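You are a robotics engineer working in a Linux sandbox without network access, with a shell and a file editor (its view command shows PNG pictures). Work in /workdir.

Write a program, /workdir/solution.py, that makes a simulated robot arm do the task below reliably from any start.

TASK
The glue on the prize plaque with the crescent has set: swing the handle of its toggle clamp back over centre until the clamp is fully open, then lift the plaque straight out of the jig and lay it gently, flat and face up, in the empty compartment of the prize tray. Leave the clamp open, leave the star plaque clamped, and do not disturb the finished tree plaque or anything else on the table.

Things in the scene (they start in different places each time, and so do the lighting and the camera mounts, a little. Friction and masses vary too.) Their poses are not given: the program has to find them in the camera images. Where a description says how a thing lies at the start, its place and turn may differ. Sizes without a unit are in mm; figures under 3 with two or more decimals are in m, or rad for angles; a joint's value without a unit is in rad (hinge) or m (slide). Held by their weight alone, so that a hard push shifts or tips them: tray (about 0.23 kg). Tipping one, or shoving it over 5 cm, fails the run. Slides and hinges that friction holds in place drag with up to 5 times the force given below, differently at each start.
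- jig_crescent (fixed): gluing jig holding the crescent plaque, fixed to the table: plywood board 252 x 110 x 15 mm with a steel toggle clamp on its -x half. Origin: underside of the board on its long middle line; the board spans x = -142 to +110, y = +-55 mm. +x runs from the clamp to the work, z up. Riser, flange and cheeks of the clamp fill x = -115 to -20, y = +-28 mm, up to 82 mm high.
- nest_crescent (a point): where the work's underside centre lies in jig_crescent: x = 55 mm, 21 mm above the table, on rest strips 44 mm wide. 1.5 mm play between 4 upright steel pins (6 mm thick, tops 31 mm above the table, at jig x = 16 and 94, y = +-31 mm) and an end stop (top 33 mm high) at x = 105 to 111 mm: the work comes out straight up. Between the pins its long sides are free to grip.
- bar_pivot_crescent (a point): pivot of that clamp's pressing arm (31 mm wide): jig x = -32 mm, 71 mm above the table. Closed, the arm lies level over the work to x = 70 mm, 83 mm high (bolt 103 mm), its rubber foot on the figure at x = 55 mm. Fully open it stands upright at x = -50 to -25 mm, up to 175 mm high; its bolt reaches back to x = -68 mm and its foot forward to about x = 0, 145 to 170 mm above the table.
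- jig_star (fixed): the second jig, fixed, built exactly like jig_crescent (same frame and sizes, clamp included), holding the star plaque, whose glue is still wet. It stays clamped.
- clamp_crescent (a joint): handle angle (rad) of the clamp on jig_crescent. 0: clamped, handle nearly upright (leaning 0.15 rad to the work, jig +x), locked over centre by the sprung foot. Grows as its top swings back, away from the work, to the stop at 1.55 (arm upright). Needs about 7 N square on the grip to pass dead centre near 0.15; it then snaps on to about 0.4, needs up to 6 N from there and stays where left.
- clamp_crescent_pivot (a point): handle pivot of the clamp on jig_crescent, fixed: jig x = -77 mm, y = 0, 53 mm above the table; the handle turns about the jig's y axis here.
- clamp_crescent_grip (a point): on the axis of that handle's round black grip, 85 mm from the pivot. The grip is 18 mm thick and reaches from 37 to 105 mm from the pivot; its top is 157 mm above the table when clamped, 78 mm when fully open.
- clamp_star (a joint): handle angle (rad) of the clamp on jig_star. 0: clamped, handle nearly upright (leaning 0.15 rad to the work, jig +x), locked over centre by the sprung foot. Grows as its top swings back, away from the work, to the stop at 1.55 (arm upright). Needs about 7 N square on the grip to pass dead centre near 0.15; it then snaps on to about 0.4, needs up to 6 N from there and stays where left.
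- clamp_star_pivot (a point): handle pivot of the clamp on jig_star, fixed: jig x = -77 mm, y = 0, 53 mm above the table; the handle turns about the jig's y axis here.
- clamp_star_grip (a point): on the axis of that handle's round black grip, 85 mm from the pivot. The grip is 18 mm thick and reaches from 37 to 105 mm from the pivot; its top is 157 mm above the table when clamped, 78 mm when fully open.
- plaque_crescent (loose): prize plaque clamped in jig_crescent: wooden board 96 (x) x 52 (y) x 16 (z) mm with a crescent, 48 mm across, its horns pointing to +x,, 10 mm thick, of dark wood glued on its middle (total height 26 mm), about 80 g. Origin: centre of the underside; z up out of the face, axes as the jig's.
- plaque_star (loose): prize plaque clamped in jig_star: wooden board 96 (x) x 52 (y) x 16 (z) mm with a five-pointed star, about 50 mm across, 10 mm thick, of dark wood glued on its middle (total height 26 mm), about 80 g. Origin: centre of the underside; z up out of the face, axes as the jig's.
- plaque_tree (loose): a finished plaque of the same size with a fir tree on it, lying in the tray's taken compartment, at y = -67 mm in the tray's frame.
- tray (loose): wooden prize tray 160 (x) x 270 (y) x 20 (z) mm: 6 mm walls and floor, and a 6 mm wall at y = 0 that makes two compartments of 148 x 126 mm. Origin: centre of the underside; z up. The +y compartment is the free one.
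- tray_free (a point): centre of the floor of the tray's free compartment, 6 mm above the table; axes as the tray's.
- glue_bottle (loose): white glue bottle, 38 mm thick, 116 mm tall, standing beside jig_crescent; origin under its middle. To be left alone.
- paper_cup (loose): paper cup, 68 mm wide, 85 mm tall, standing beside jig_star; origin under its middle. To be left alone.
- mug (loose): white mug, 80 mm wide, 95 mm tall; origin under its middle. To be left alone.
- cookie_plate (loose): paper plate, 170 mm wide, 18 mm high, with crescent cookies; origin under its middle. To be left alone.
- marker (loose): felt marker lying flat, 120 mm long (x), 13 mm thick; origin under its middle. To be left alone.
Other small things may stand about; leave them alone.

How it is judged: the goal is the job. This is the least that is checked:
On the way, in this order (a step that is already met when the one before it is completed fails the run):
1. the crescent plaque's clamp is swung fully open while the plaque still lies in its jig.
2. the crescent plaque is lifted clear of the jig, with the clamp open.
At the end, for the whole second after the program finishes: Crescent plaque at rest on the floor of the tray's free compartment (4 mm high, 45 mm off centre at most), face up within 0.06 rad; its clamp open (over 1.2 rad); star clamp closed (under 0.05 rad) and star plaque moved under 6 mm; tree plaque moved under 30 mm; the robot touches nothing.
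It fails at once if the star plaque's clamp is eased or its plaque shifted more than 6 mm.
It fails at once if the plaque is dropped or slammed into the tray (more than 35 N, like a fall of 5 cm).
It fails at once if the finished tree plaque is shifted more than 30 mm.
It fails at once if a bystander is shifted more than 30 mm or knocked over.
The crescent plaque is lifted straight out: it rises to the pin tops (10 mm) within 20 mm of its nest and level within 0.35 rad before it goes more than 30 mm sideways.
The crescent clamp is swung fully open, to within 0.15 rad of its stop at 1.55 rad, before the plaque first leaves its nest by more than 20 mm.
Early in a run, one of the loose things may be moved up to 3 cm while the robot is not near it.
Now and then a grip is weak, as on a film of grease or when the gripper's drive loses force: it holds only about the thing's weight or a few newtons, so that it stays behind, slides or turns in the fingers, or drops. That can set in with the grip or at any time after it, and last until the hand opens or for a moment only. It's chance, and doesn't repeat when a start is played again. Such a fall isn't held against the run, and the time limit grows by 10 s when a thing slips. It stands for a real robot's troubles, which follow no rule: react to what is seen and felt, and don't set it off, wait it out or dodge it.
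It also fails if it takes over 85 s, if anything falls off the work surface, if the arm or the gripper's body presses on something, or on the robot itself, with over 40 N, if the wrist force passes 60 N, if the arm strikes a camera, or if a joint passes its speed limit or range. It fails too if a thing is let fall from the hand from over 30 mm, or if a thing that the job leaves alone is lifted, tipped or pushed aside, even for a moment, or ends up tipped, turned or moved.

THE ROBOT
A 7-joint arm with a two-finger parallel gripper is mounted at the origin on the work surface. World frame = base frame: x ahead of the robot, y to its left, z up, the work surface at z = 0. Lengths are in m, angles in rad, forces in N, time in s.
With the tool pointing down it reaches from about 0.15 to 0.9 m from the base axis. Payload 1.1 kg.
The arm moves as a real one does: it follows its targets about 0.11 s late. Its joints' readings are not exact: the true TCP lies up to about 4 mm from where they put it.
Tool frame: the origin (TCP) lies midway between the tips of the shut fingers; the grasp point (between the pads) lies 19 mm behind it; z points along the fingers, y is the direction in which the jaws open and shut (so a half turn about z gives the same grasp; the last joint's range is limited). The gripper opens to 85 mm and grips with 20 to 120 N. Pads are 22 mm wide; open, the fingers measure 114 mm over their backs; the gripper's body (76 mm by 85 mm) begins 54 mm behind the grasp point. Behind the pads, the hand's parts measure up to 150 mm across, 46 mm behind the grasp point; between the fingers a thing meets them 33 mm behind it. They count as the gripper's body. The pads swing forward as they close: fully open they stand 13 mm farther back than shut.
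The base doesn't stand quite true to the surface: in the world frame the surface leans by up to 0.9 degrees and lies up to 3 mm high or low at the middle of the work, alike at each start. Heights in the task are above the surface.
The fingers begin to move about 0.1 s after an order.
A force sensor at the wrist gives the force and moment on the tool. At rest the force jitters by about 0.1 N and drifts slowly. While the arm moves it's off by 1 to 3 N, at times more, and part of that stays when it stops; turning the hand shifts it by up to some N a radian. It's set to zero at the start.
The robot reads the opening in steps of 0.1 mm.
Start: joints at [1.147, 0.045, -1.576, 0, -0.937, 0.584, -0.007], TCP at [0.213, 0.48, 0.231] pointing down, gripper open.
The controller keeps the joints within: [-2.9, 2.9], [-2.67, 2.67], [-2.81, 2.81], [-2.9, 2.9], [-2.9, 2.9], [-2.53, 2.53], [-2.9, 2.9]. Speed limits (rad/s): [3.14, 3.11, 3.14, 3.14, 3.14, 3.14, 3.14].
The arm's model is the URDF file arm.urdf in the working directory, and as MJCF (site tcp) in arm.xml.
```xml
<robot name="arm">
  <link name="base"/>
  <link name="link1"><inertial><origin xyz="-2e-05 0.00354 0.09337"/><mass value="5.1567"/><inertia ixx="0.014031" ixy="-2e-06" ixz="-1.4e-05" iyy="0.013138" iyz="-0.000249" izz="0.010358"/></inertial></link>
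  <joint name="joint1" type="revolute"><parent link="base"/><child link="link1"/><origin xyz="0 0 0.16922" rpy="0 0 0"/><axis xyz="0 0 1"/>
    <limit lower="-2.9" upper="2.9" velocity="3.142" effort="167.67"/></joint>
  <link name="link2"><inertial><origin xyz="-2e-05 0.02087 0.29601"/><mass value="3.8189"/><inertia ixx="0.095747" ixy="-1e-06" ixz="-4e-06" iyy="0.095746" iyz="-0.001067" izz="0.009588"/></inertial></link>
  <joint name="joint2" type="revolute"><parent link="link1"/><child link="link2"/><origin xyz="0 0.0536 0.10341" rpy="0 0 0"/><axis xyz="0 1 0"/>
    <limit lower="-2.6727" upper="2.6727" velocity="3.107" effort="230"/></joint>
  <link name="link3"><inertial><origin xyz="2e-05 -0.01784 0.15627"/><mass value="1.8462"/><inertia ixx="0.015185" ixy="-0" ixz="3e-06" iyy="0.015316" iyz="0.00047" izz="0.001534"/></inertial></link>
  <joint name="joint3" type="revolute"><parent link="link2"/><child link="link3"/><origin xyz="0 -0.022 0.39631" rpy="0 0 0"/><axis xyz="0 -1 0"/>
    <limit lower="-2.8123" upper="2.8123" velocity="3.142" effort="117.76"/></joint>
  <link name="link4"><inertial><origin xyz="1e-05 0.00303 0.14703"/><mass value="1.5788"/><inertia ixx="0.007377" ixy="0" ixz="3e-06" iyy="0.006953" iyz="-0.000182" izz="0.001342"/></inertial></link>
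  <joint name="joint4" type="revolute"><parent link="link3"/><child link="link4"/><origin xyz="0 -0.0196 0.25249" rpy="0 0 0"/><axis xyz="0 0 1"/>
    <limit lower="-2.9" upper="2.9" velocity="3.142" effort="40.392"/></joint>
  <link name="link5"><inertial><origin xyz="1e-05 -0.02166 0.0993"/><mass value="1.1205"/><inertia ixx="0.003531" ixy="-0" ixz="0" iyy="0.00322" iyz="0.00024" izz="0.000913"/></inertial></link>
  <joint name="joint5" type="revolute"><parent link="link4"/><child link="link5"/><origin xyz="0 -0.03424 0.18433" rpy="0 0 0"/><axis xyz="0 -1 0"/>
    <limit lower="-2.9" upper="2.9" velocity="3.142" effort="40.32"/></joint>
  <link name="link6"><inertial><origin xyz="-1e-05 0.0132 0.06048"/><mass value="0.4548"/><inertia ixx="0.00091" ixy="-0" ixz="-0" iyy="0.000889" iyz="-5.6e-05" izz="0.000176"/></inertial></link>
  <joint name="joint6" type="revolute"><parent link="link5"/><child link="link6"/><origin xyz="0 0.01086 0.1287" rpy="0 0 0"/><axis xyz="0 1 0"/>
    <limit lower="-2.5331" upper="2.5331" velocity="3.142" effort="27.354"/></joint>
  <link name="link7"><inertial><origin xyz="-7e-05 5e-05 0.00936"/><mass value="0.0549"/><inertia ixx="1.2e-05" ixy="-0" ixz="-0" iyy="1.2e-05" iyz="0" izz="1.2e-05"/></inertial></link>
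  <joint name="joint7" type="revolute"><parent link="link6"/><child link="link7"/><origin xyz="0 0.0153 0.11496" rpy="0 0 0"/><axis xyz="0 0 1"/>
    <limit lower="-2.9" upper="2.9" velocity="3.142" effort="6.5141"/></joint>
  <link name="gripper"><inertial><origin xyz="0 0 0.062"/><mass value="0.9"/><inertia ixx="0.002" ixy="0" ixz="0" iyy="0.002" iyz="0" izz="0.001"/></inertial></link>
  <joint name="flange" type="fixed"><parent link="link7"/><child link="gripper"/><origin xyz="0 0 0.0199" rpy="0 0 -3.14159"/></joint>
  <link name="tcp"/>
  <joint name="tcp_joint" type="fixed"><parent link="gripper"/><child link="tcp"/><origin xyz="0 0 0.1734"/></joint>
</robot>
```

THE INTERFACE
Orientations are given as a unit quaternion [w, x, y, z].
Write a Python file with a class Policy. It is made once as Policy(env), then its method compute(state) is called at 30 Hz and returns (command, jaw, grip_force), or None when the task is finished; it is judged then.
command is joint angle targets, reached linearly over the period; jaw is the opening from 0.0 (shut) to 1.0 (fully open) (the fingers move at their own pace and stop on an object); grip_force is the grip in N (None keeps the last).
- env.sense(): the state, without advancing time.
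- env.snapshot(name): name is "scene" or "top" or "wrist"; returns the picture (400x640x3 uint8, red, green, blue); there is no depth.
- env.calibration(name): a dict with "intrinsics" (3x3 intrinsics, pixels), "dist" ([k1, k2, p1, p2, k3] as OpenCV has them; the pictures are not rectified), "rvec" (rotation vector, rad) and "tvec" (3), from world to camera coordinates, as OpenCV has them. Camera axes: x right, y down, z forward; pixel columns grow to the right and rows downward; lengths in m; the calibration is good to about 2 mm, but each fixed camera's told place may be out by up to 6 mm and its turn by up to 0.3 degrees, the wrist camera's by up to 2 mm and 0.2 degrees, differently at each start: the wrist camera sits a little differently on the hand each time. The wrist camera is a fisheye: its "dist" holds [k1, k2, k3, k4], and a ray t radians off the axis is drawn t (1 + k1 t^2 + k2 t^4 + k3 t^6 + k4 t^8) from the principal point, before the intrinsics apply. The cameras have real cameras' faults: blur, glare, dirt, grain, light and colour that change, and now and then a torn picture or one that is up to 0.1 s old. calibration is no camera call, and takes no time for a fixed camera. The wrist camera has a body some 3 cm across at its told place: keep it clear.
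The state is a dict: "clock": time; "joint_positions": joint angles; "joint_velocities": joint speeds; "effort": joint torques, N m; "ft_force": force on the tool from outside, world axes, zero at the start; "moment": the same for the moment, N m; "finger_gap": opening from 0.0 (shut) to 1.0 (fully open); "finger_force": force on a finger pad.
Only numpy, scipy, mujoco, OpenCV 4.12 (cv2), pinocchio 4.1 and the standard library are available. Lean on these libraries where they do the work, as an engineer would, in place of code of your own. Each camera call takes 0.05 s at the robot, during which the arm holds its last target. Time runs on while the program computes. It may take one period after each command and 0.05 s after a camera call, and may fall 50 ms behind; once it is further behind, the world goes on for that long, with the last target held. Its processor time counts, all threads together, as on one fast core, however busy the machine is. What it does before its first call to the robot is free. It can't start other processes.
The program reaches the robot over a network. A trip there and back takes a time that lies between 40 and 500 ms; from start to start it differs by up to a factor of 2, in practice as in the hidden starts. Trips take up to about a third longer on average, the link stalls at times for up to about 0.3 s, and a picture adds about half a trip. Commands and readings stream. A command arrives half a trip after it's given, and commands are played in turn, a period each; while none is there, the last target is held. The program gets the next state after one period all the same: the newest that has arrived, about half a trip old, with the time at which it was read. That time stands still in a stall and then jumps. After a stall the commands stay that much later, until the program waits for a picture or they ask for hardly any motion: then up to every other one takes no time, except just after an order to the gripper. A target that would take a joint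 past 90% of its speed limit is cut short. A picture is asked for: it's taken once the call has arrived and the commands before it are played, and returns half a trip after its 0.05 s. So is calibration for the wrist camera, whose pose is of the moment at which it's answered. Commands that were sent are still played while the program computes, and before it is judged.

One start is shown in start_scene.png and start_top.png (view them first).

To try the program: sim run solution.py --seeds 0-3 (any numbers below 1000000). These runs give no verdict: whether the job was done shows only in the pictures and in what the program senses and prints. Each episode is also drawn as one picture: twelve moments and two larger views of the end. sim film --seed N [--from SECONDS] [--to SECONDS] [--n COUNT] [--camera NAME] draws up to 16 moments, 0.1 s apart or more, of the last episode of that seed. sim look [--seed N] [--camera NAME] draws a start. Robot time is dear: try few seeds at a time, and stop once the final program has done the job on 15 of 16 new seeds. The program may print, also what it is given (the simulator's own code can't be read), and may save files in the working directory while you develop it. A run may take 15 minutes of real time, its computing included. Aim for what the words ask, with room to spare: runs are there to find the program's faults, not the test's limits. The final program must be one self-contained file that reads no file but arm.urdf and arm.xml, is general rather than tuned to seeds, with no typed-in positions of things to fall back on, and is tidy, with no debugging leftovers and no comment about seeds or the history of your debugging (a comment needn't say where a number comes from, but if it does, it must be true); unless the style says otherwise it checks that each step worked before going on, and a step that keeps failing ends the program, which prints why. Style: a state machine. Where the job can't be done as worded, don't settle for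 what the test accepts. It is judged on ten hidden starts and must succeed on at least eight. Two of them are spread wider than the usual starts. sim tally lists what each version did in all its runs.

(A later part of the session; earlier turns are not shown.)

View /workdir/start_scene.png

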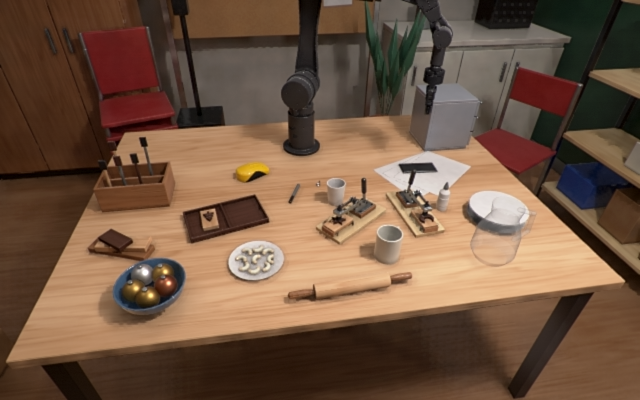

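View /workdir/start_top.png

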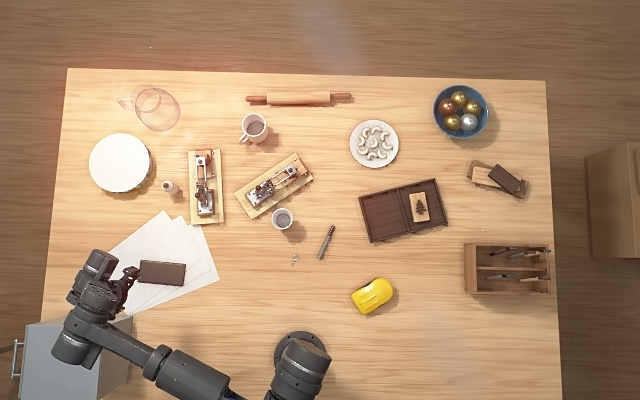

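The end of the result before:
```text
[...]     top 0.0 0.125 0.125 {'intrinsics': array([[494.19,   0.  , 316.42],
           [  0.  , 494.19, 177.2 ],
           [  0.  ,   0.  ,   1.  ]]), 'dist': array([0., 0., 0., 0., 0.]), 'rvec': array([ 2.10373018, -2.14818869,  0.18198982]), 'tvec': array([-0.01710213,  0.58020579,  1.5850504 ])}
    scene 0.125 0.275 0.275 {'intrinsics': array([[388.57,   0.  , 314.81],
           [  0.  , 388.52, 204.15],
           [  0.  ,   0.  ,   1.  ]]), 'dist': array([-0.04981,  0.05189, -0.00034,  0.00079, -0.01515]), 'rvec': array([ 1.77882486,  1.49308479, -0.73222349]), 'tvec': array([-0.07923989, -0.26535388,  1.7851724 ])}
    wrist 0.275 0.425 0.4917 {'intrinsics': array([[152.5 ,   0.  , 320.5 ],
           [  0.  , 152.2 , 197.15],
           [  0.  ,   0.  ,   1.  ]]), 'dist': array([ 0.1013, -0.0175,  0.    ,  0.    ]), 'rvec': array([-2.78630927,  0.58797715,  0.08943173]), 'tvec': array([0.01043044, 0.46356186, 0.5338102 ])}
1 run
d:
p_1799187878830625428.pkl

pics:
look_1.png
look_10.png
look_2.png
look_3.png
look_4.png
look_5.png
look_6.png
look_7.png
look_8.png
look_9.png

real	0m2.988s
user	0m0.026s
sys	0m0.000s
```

```bash
cd /workdir; cat > a.py <<'E'
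import numpy as np, pickle, glob, cv2, mujoco
np.set_printoptions(precision=4,suppress=True)
D=pickle.load(open(glob.glob('d/p_*')[0],'rb'))
m=mujoco.MjModel.from_xml_path('arm.xml');d=mujoco.MjData(m);d.qpos[:]=D['q'];mujoco.mj_forward(m,d)
p=d.site_xpos[0];R=d.site_xmat[0].reshape(3,3);print(p,R); print(d.xpos)
for n in ('top','scene','wrist'):
    c=D[n][1];Rc=cv2.Rodrigues(c['rvec'])[0];C=-Rc.T@c['tvec'];print(n,C,Rc.T)
print(R.T@(C-p),R.T@Rc.T)
I=[cv2.imread(f'pics/look_{i}.png') for i in (1,4)]
cv2.imwrite('m.png',np.vstack([cv2.resize(i[110:260,150:470],None,fx=5,fy=5,interpolation=cv2.INTER_CUBIC) for i in I]))
E
python a.py
```

View /workdir/m.png

```text
[0.2123 0.4797 0.2306] [[ 0.4048  0.9144 -0.0007]
 [ 0.9144 -0.4048 -0.0013]
 [-0.0015 -0.0001 -1.    ]]
[[ 0.      0.      0.    ]
 [ 0.      0.      0.1692]
 [-0.0488  0.0221  0.2726]
 [-0.0214  0.0293  0.6685]
 [ 0.1002  0.2511  0.6557]
 [ 0.2072  0.4047  0.6463]
 [ 0.2265  0.4738  0.5388]
 [ 0.2125  0.4799  0.4239]
 [ 0.2125  0.4799  0.404 ]]
top [ 0.2917 -0.0362  1.6622] [[-0.0202 -0.9842  0.176 ]
 [-0.9998  0.0213  0.0043]
 [-0.008  -0.1759 -0.9844]]
scene [ 1.5726 -0.2153  0.8626] [[ 0.1789  0.5934 -0.7848]
 [ 0.9838 -0.0987  0.1496]
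 [ 0.0113 -0.7988 -0.6014]]
wrist [0.2333 0.5532 0.3735] [[ 0.9147 -0.386  -0.1196]
 [-0.4041 -0.8741 -0.2693]
 [-0.0006  0.2947 -0.9556]]
[ 0.0755 -0.0107 -0.143 ] [[ 0.0008 -0.956  -0.2933]
 [ 1.      0.0009 -0.0002]
 [ 0.0005 -0.2933  0.956 ]]
```

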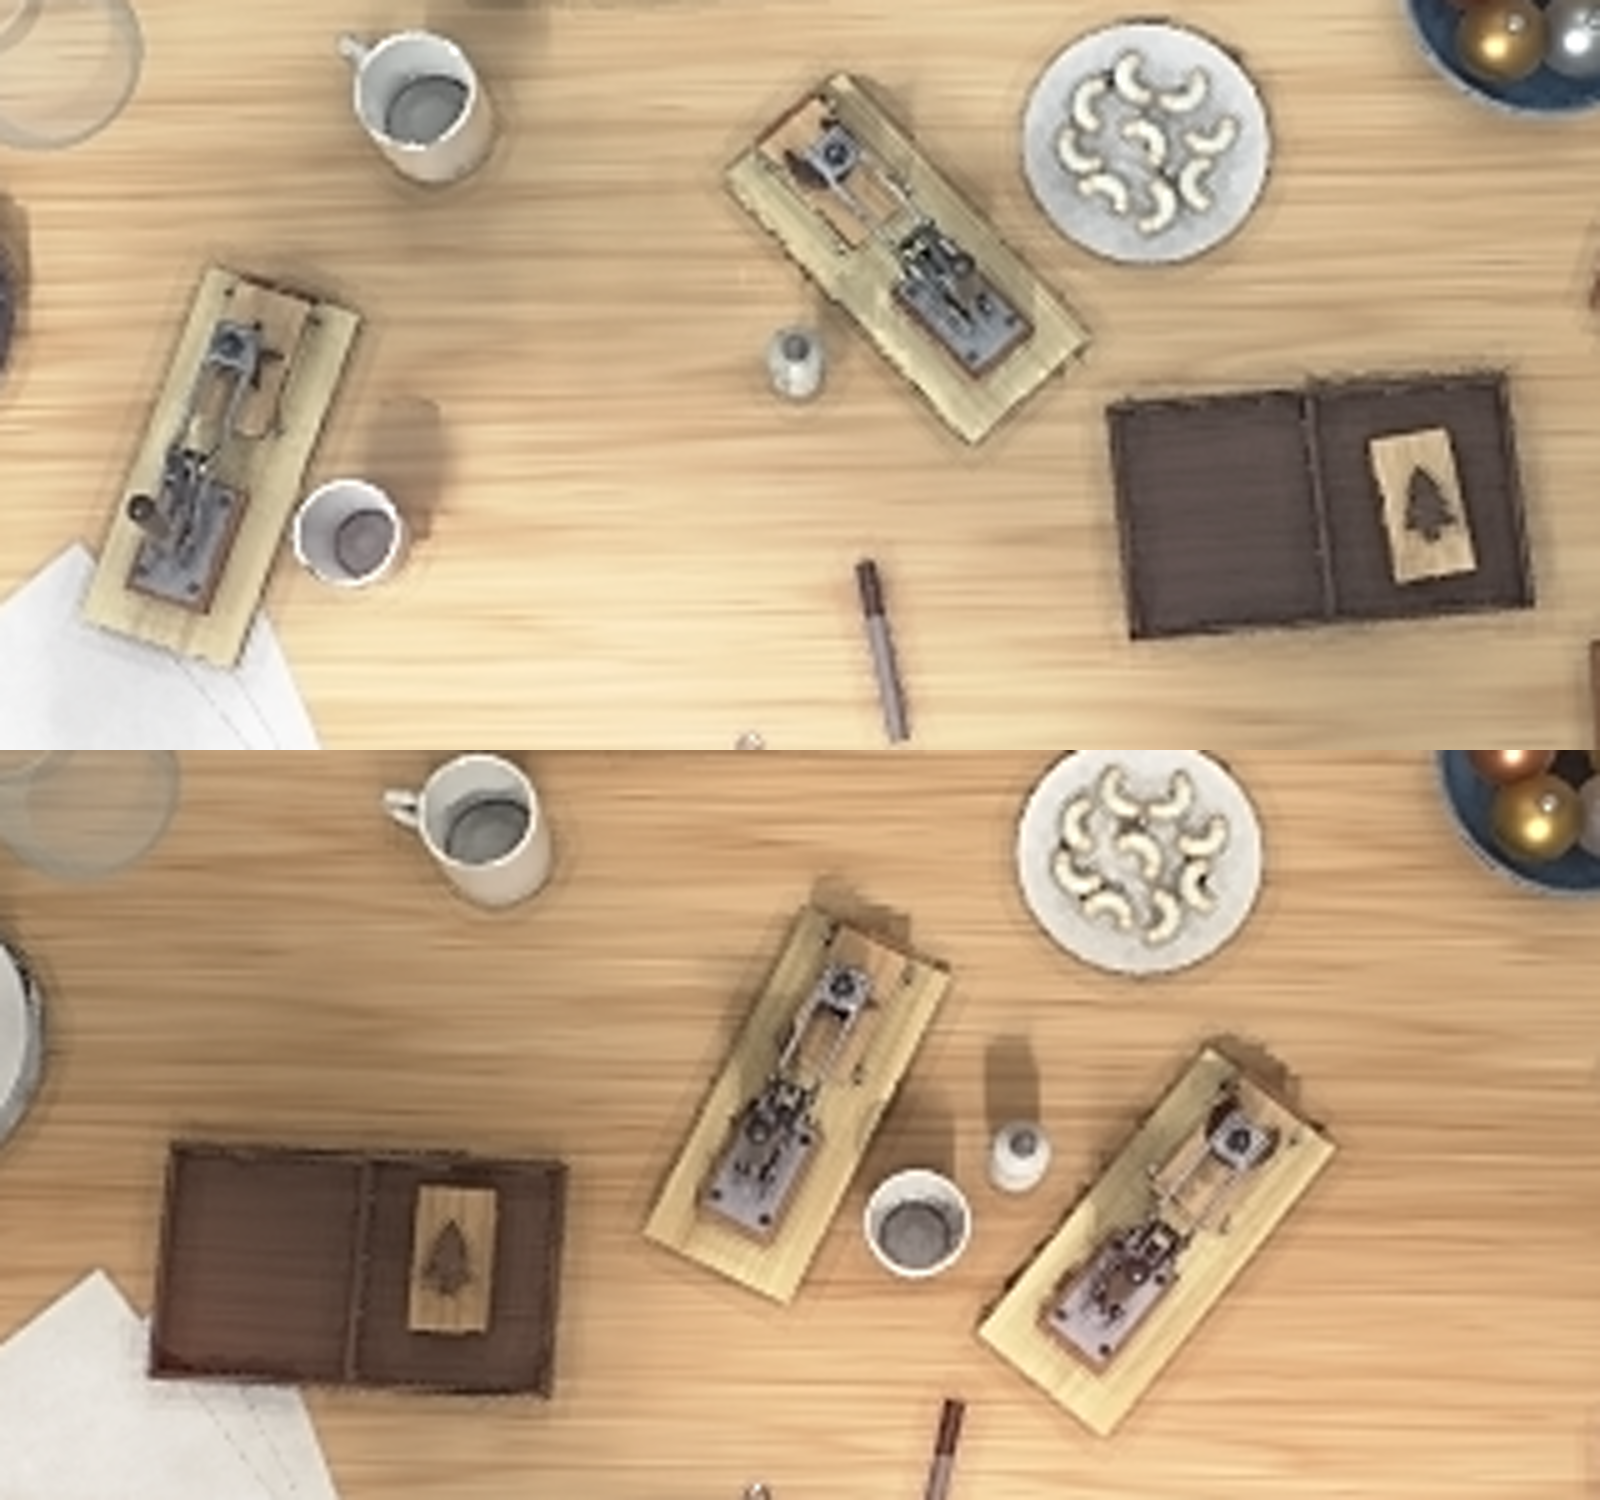

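```bash
cd /workdir; mkdir -p looks; for s in $(seq 0 39); do f=$(sim look --seed $s --camera top | awk '{print $2}'); mv $f looks/top_$s.png; done
cat > c.py <<'E'
import numpy as np, pickle, glob, cv2, time
D=pickle.load(open(glob.glob('d/p_*')[0],'rb'));cal=D['top'][1]
def ortho(im,cal,z,res=0.004,x0=0.1,x1=0.95,y0=-0.7,y1=0.7):
    X,Y=np.meshgrid(np.arange(x0,x1,res),np.arange(y0,y1,res))
    P=np.stack([X,Y,np.full_like(X,z)],-1)@cv2.Rodrigues(cal['rvec'])[0].T+cal['tvec']
    uv=(P/P[...,2:])@cal['intrinsics'].T
    return cv2.remap(im,uv[...,0].astype('f4'),uv[...,1].astype('f4'),cv2.INTER_LINEAR)
def match(F,rects,n,res=0.004,x0=0.1,y0=-0.7):
    h=44; g=np.arange(-h,h+1)*res*1000; X,Y=np.meshgrid(g,g)
    Fp=cv2.copyMakeBorder(F,h,h,h,h,cv2.BORDER_REPLICATE)
    S=[];A=np.arange(-np.pi,np.pi,np.pi/24)
    for a in A:
        u=X*np.cos(a)+Y*np.sin(a);v=-X*np.sin(a)+Y*np.cos(a)
        T=np.zeros_like(X,'f4');M=T.copy()
        for xa,xb,ya,yb,val in rects:
            k=(u>=xa)&(u<=xb)&(v>=ya)&(v<=yb);T[k]=val;M[k]=1
        T=(T-T[M>0].mean())*M;T/=np.linalg.norm(T);N=M.sum()
        c=lambda I,K:cv2.matchTemplate(I,K,cv2.TM_CCORR)
        S.append(c(Fp,T)/np.sqrt(np.maximum(c(Fp*Fp,M)-c(Fp,M)**2/N,0)+N*0.1**2))
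    S=np.array(S);B=S.max(0);out=[]
    for _ in range(n):
        r,c=np.unravel_index(B.argmax(),B.shape);out.append((x0+c*res,y0+r*res,A[S[:,r,c].argmax()],B[r,c]));cv2.circle(B,(int(c),int(r)),25,-1,-1)
    return np.array(out)
JIG=[(-142,110,-55,55,1),(-115,-20,-28,28,0),(-20,40,-15,15,.6),(38,72,-20,20,0.1)]
TRAY=[(-95,95,-150,150,1),(-80,80,-135,135,0),(-48,48,-93,-41,1),(-20,20,-78,-56,0.1)]
def find(im,cal):
    f=lambda z:cv2.GaussianBlur(np.log(ortho(im,cal,z)[...,0].astype('f4')+20),(0,0),1.2)-5
    return match(f(0.05),JIG,3),match(f(0.02),TRAY,2)
if __name__=='__main__':
  np.set_printoptions(precision=2,suppress=True,linewidth=200)
  tiles=[]
  for s in range(40):
    im=cv2.imread(f'looks/top_{s}.png')[...,::-1].copy();t=time.process_time()
    J,T=find(im,cal);print(s,J.ravel(),T[0],T[1,3].round(2),round(time.process_time()-t,2))
    o=ortho(im,cal,0.03,0.002)
    for j in J[:2]:
        c,s_=np.cos(j[2]),np.sin(j[2]);p=np.array([(j[0]-.1)/.002,(j[1]+.7)/.002]);R=np.array([[c,-s_],[s_,c]])
        tiles.append(cv2.warpAffine(o,np.c_[R,p-R@[95,85]],(190,170),flags=cv2.WARP_INVERSE_MAP|1))
  cv2.imwrite('m.png',np.vstack([np.hstack(tiles[i:i+10]) for i in range(0,80,10)])[...,::-1])
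E
python c.py
```

View /workdir/m.png

```text
0 [ 0.61 -0.61  1.05  0.56  0.81  0.18 -0.    0.55  0.3  -0.39  2.36  0.55] [ 0.39 -0.34 -0.79  0.75] 0.53 0.4
1 [ 0.66 -0.07  0.65  0.66  0.53  0.38 -0.26  0.66  0.62 -0.6   1.05  0.6 ] [ 0.46 -0.35  0.13  0.77] 0.52 0.39
2 [ 0.5  -0.1  -0.79  0.68  0.38 -0.4  -0.65  0.63  0.25 -0.36 -3.14  0.58] [ 0.55  0.34 -0.65  0.66] 0.51 0.39
3 [ 0.6  -0.06 -0.    0.62  0.86 -0.07  1.7   0.61  0.42  0.16 -2.09  0.59] [ 0.52 -0.34 -0.    0.71] 0.47 0.4
4 [ 0.61 -0.01 -0.39  0.62  0.27  0.5   1.44  0.58  0.22 -0.63  1.57  0.57] [ 0.47  0.29 -0.    0.74] 0.45 0.39
5 [ 0.61 -0.32 -0.39  0.65  0.48 -0.28  2.88  0.59  0.62 -0.6   1.05  0.59] [ 0.59 -0.05 -0.39  0.7 ] 0.51 0.39
6 [ 0.54  0.36 -0.26  0.63  0.41  0.38 -3.14  0.6   0.53 -0.25  0.13  0.58] [0.6  0.03 0.52 0.81] 0.49 0.36
7 [ 0.56  0.02  0.13  0.72  0.58  0.28 -0.52  0.68  0.46  0.01 -3.01  0.66] [ 0.44 -0.36 -0.39  0.72] 0.49 0.34
8 [ 0.37 -0.24 -2.62  0.63  0.53  0.31 -0.26  0.63  0.45  0.24 -1.96  0.6 ] [ 0.6   0.02 -0.39  0.73] 0.45 0.34
9 [ 0.52  0.09  0.92  0.61  0.62 -0.6   1.05  0.58  0.53  0.34  0.39  0.55] [ 0.57 -0.39 -0.65  0.7 ] 0.46 0.35
10 [ 0.54  0.07  1.05  0.68  0.52  0.38 -0.52  0.65  0.62 -0.6   0.92  0.62] [ 0.55 -0.28 -0.26  0.79] 0.47 0.36
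11 [ 0.26  0.49  1.57  0.57  0.26  0.35 -1.57  0.53  0.24 -0.64  1.57  0.5 ] [ 0.46  0.1  -0.    0.51] 0.4 0.37
12 [ 0.58 -0.04 -0.39  0.62  0.5   0.41 -0.52  0.59  0.25 -0.67  1.44  0.58] [ 0.55 -0.34  0.13  0.66] 0.48 0.36
13 [ 0.63 -0.02 -0.92  0.6   0.55  0.09  2.23  0.59  0.61  0.3   0.65  0.57] [ 0.6  -0.28  0.52  0.7 ] 0.5 0.37
14 [ 0.45 -0.04  2.23  0.59  0.12  0.04 -0.    0.59  0.56 -0.07  0.52  0.57] [ 0.54 -0.4  -0.79  0.7 ] 0.46 0.36
15 [ 0.34 -0.58  1.57  0.59  0.29  0.5   1.44  0.56  0.34 -0.68 -1.57  0.56] [ 0.71 -0.06  0.52  0.74] 0.46 0.37
16 [ 0.5   0.34 -0.26  0.65  0.54  0.1   0.65  0.6   0.25 -0.53 -3.14  0.59] [ 0.54 -0.3   0.26  0.73] 0.42 0.36
17 [ 0.54 -0.36 -0.26  0.68  0.42 -0.32  2.75  0.6   0.4   0.24 -1.83  0.58] [ 0.55 -0.    0.13  0.76] 0.47 0.36
18 [ 0.57  0.34  0.13  0.61  0.44  0.32 -2.88  0.58  0.24 -0.63  1.57  0.58] [0.62 0.04 0.39 0.74] 0.43 0.38
19 [ 0.64  0.02 -0.65  0.65  0.49  0.28 -0.39  0.64  0.24 -0.5  -3.14  0.6 ] [ 0.49 -0.38 -0.13  0.74] 0.43 0.35
20 [ 0.44 -0.28 -0.    0.64  0.3  -0.28 -3.14  0.62  0.58 -0.7  -1.83  0.59] [ 0.57 -0.03 -0.39  0.77] 0.44 0.36
21 [ 0.44 -0.21 -0.52  0.68  0.37  0.24 -0.65  0.66  0.25  0.32  2.62  0.6 ] [0.61 0.   0.26 0.69] 0.41 0.36
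22 [ 0.57 -0.25  0.65  0.7   0.48  0.35  0.26  0.69  0.49 -0.32 -2.36  0.62] [ 0.55  0.04 -0.79  0.64] 0.44 0.36
23 [ 0.58  0.09 -0.65  0.71  0.45 -0.33 -0.65  0.66  0.49  0.15  2.49  0.62] [ 0.47  0.4  -0.26  0.78] 0.49 0.35
24 [ 0.49 -0.41 -0.    0.62  0.36 -0.38  2.75  0.58  0.68  0.02 -0.79  0.57] [ 0.4   0.25 -0.13  0.73] 0.48 0.36
25 [ 0.52  0.42 -0.26  0.66  0.52 -0.06 -0.    0.65  0.41 -0.03  2.62  0.57] [ 0.58 -0.35  0.65  0.79] 0.45 0.36
26 [ 0.63  0.02  0.26  0.67  0.51 -0.01 -3.01  0.64  0.54  0.44 -0.26  0.61] [ 0.58 -0.35 -0.26  0.78] 0.45 0.37
27 [ 0.48 -0.25 -0.39  0.7   0.38 -0.22  2.88  0.64  0.86 -0.09 -1.44  0.63] [ 0.48  0.39 -0.52  0.67] 0.44 0.38
28 [ 0.58 -0.01 -0.79  0.67  0.51  0.06  2.36  0.58  0.43  0.22 -0.92  0.58] [ 0.48 -0.21  0.52  0.67] 0.47 0.37
29 [ 0.49  0.07 -0.26  0.64  0.58 -0.26 -0.39  0.61  0.36  0.11  2.88  0.59] [0.56 0.33 0.13 0.67] 0.42 0.38
30 [ 0.44 -0.45 -1.31  0.6   0.41 -0.32  1.83  0.59  0.32  0.3  -2.62  0.58] [ 0.59 -0.06  0.26  0.66] 0.44 0.39
31 [ 0.27  0.53  1.57  0.66  0.59 -0.58  1.05  0.58  0.54 -0.69 -1.96  0.58] [ 0.47 -0.34  0.79  0.78] 0.43 0.39
32 [ 0.55 -0.01 -3.14  0.55  0.36 -0.67 -1.44  0.52  0.53 -0.45 -1.7   0.51] [ 0.58  0.11 -0.    0.55] 0.42 0.36
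33 [ 0.62 -0.1  -0.26  0.64  0.3  -0.38 -0.79  0.58  0.23 -0.68 -1.7   0.58] [ 0.36 -0.28 -0.79  0.64] 0.39 0.36
34 [ 0.56 -0.3   0.26  0.63  0.44 -0.28  2.49  0.62  0.54 -0.59  1.44  0.61] [ 0.69 -0.02  0.26  0.83] 0.45 0.36
35 [ 0.46  0.28  0.65  0.7   0.35  0.19 -2.49  0.62  0.42 -0.22  0.79  0.61] [ 0.65 -0.03 -0.52  0.73] 0.45 0.36
36 [ 0.47 -0.35  0.52  0.69  0.52 -0.08 -0.13  0.68  0.42 -0.06  3.01  0.61] [ 0.48  0.35 -0.13  0.66] 0.46 0.37
37 [ 0.67  0.   -0.79  0.69  0.39 -0.29  0.26  0.58  0.29 -0.37 -2.23  0.57] [0.42 0.22 0.39 0.56] 0.46 0.36
38 [ 0.58  0.35 -0.26  0.68  0.38 -0.34  0.26  0.68  0.24 -0.38 -2.88  0.64] [ 0.57 -0.1  -0.65  0.68] 0.49 0.37
39 [ 0.56 -0.58  1.44  0.58  0.34 -0.56  1.57  0.58  0.26  0.51  1.57  0.57] [0.5  0.31 0.26 0.77] 0.43 0.37
```

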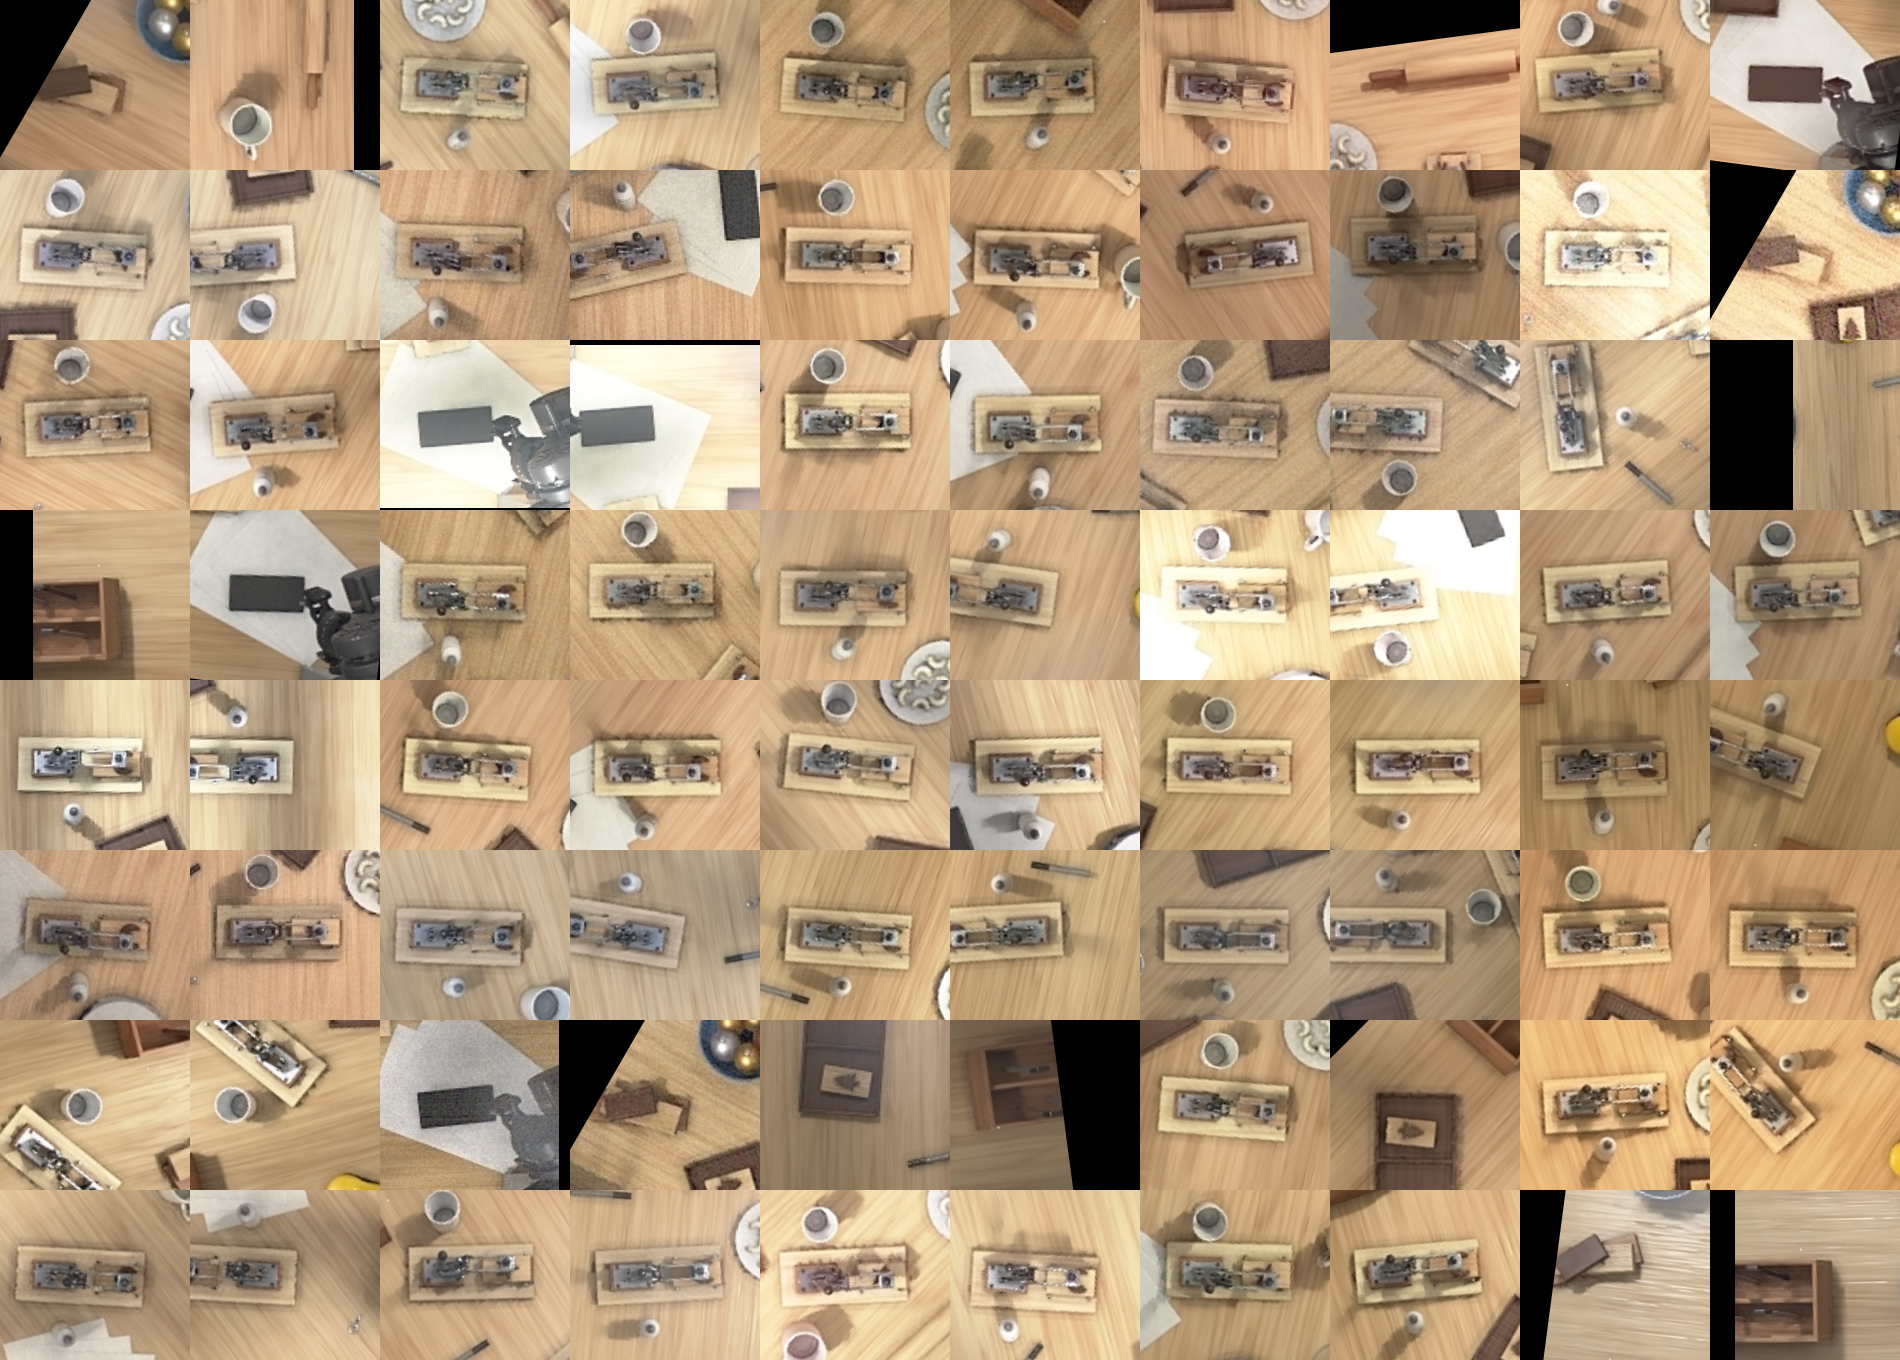

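```bash
cd /workdir; python - <<'E'
s=open('c.py').read()
s=s.replace("Fp=cv2.copyMakeBorder(F,h,h,h,h,cv2.BORDER_REPLICATE)","Fs=[cv2.copyMakeBorder(f,h,h,h,h,cv2.BORDER_REPLICATE) for f in F]")
s=s.replace("S.append(c(Fp,T)/np.sqrt(np.maximum(c(Fp*Fp,M)-c(Fp,M)**2/N,0)+N*0.1**2))","S.append(np.mean([c(Fp,T)/np.sqrt(np.maximum(c(Fp*Fp,M)-c(Fp,M)**2/N,0)+N*0.05**2) for Fp in Fs],0))")
s=s.replace("    return match(f(0.05),JIG,3),match(f(0.02),TRAY,2)","""    L=np.log(ortho(im,cal,0.05).astype('f4')+20)-5;G=lambda a,s:cv2.GaussianBlur(a,(0,0),s)
    busy=np.sqrt(np.maximum(cv2.cornerMinEigenVal(L[...,0].copy(),3),0))
    return match([f(0.05),G(L[...,0]-L[...,2],1.2),-4*G(busy,1.2)],JIG,3),match([f(0.02)],TRAY,2)""").replace(",25,-1,-1",",38,-1,-1")
open('c.py','w').write(s)
E
python c.py
```

View /workdir/m.png

```text
0 [ 0.55 -0.06  0.26  0.6   0.75  0.2  -1.31  0.48  0.42  0.26 -0.79  0.48] [ 0.39 -0.34 -0.79  0.8 ] 0.6 0.81
1 [ 0.66 -0.06  0.65  0.68  0.53  0.38 -0.26  0.63  0.46  0.22 -1.57  0.47] [ 0.46 -0.35  0.13  0.81] 0.58 0.7
2 [ 0.51 -0.09 -0.65  0.69  0.38 -0.4  -0.65  0.66  0.26 -0.31  2.62  0.51] [ 0.55  0.34 -0.65  0.69] 0.56 0.7
3 [ 0.62 -0.04  0.13  0.6   0.52  0.21 -0.52  0.57  0.46 -0.05 -3.14  0.47] [ 0.52 -0.34 -0.    0.76] 0.51 0.7
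4 [ 0.6  -0.01 -0.39  0.68  0.5  -0.26 -0.79  0.58  0.74  0.16 -1.96  0.49] [ 0.47  0.29 -0.    0.78] 0.48 0.71
5 [ 0.61 -0.32 -0.39  0.66  0.52  0.41 -0.26  0.51  0.7   0.29  1.96  0.49] [ 0.59 -0.05 -0.39  0.74] 0.57 0.72
6 [ 0.5  -0.25  0.13  0.68  0.53  0.37 -0.13  0.66  0.72  0.3   1.57  0.51] [0.6  0.03 0.52 0.86] 0.53 0.7
7 [ 0.57  0.02  0.13  0.69  0.59  0.29 -0.39  0.63  0.45 -0.12 -2.88  0.54] [ 0.44 -0.36 -0.39  0.76] 0.53 0.68
8 [ 0.53  0.3  -0.26  0.66  0.36 -0.25  0.39  0.58  0.73  0.32  1.31  0.51] [ 0.6   0.02 -0.39  0.78] 0.43 0.69
9 [ 0.52  0.1   0.92  0.64  0.42  0.28 -2.49  0.52  0.43 -0.02 -2.23  0.43] [ 0.57 -0.39 -0.65  0.75] 0.53 0.68
10 [ 0.54  0.07  1.05  0.69  0.53  0.38 -0.52  0.63  0.46 -0.05 -2.23  0.51] [ 0.55 -0.28 -0.26  0.84] 0.53 0.67
11 [ 0.55  0.4  -0.13  0.62  0.76  0.18 -1.18  0.51  0.26  0.46 -1.44  0.42] [ 0.46  0.1  -0.    0.67] 0.42 0.69
12 [ 0.58 -0.04 -0.39  0.66  0.5   0.41 -0.52  0.65  0.41 -0.12 -3.14  0.48] [ 0.55 -0.34  0.13  0.7 ] 0.44 0.68
13 [ 0.62  0.   -0.79  0.67  0.62  0.24 -0.39  0.58  0.88  0.35 -0.13  0.5 ] [ 0.6  -0.28  0.52  0.75] 0.57 0.68
14 [ 0.56 -0.08  0.52  0.66  0.57  0.29  0.52  0.64  0.43 -0.15 -2.62  0.53] [ 0.54 -0.4  -0.79  0.77] 0.48 0.69
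15 [ 0.58  0.33 -0.    0.62  0.58 -0.31 -0.79  0.6   0.46  0.21 -3.14  0.51] [ 0.71 -0.06  0.52  0.79] 0.44 0.7
16 [ 0.51  0.35 -0.13  0.68  0.54  0.09  0.65  0.67  0.78  0.18 -0.65  0.53] [ 0.54 -0.3   0.26  0.79] 0.47 0.73
17 [ 0.54 -0.36 -0.26  0.68  0.47  0.34  0.52  0.64  0.4  -0.32  2.88  0.5 ] [ 0.55 -0.    0.13  0.82] 0.52 0.75
18 [ 0.57  0.35  0.13  0.56  0.45 -0.36 -0.79  0.48  0.82  0.2  -0.26  0.45] [0.62 0.04 0.39 0.8 ] 0.45 0.71
19 [ 0.49  0.28 -0.39  0.68  0.64  0.01 -0.79  0.67  0.69  0.32  2.09  0.52] [ 0.49 -0.38 -0.13  0.8 ] 0.41 0.69
20 [ 0.44 -0.29 -0.    0.66  0.61  0.38  0.52  0.58  0.28 -0.29 -3.14  0.54] [ 0.57 -0.03 -0.39  0.82] 0.45 0.72
21 [ 0.44 -0.21 -0.52  0.65  0.38  0.24 -0.65  0.64  0.26 -0.28 -3.14  0.47] [0.61 0.   0.26 0.74] 0.46 0.72
22 [ 0.57 -0.25  0.79  0.73  0.49  0.36  0.26  0.64  0.56 -0.42 -2.49  0.53] [ 0.55  0.04 -0.79  0.69] 0.45 0.74
23 [ 0.58  0.08 -0.65  0.67  0.45 -0.34 -0.65  0.63  0.4   0.04  3.01  0.53] [ 0.47  0.4  -0.26  0.84] 0.42 0.7
24 [ 0.49 -0.41 -0.    0.68  0.68  0.03 -0.79  0.67  0.34 -0.4  -3.14  0.5 ] [ 0.4   0.25 -0.13  0.76] 0.53 0.72
25 [ 0.53 -0.07 -0.    0.67  0.53  0.42 -0.13  0.64  0.82  0.3   1.18  0.47] [ 0.58 -0.35  0.65  0.84] 0.47 0.71
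26 [ 0.62  0.02  0.26  0.69  0.54  0.44 -0.26  0.68  0.48 -0.02 -2.88  0.5 ] [ 0.58 -0.35 -0.26  0.82] 0.43 0.68
27 [ 0.49 -0.25 -0.39  0.69  0.68  0.1  -0.79  0.66  0.34 -0.21  3.01  0.53] [ 0.48  0.39 -0.52  0.73] 0.47 0.68
28 [ 0.59 -0.02 -0.79  0.7   0.46  0.29  0.39  0.62  0.64  0.22  2.49  0.49] [ 0.48 -0.21  0.52  0.73] 0.48 0.67
29 [ 0.58 -0.26 -0.39  0.68  0.5   0.08 -0.26  0.66  0.72  0.14 -1.96  0.48] [0.56 0.33 0.13 0.72] 0.44 0.67
30 [ 0.45  0.34  0.26  0.62  0.56 -0.36 -0.65  0.59  0.46 -0.47 -1.18  0.51] [ 0.59 -0.06  0.26  0.71] 0.44 0.68
31 [ 0.62 -0.12 -0.79  0.66  0.56  0.3  -0.    0.62  0.73  0.16 -1.57  0.55] [ 0.47 -0.34  0.79  0.82] 0.41 0.68
32 [ 0.48 -0.35 -0.26  0.61  0.34 -0.3   2.75  0.49  0.6   0.44 -0.    0.46] [ 0.58  0.11 -0.    0.62] 0.47 0.67
33 [ 0.63 -0.1  -0.13  0.67  0.45  0.24 -0.39  0.64  0.76  0.15 -0.92  0.49] [ 0.36 -0.28 -0.79  0.7 ] 0.44 0.68
34 [ 0.46  0.33  0.52  0.62  0.56 -0.32  0.13  0.61  0.71  0.31  2.23  0.56] [ 0.69 -0.02  0.26  0.87] 0.46 0.67
35 [ 0.42 -0.22  0.79  0.71  0.45  0.28  0.79  0.68  0.34  0.18 -2.49  0.54] [ 0.65 -0.03 -0.52  0.78] 0.46 0.67
36 [ 0.52 -0.08 -0.13  0.69  0.48 -0.36  0.52  0.67  0.37 -0.06  3.01  0.55] [ 0.48  0.35 -0.13  0.7 ] 0.49 0.67
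37 [ 0.39 -0.29  0.26  0.68  0.67  0.01 -0.79  0.56  0.24 -0.32 -2.88  0.5 ] [0.42 0.22 0.39 0.63] 0.5 0.7
38 [ 0.59  0.35 -0.26  0.67  0.38 -0.35  0.13  0.62  0.84  0.21 -0.39  0.51] [ 0.57 -0.1  -0.65  0.74] 0.5 0.69
39 [ 0.71  0.29  2.09  0.5   0.67  0.03 -0.26  0.49  0.43 -0.26 -0.65  0.45] [0.5  0.31 0.26 0.82] 0.4 0.7
```

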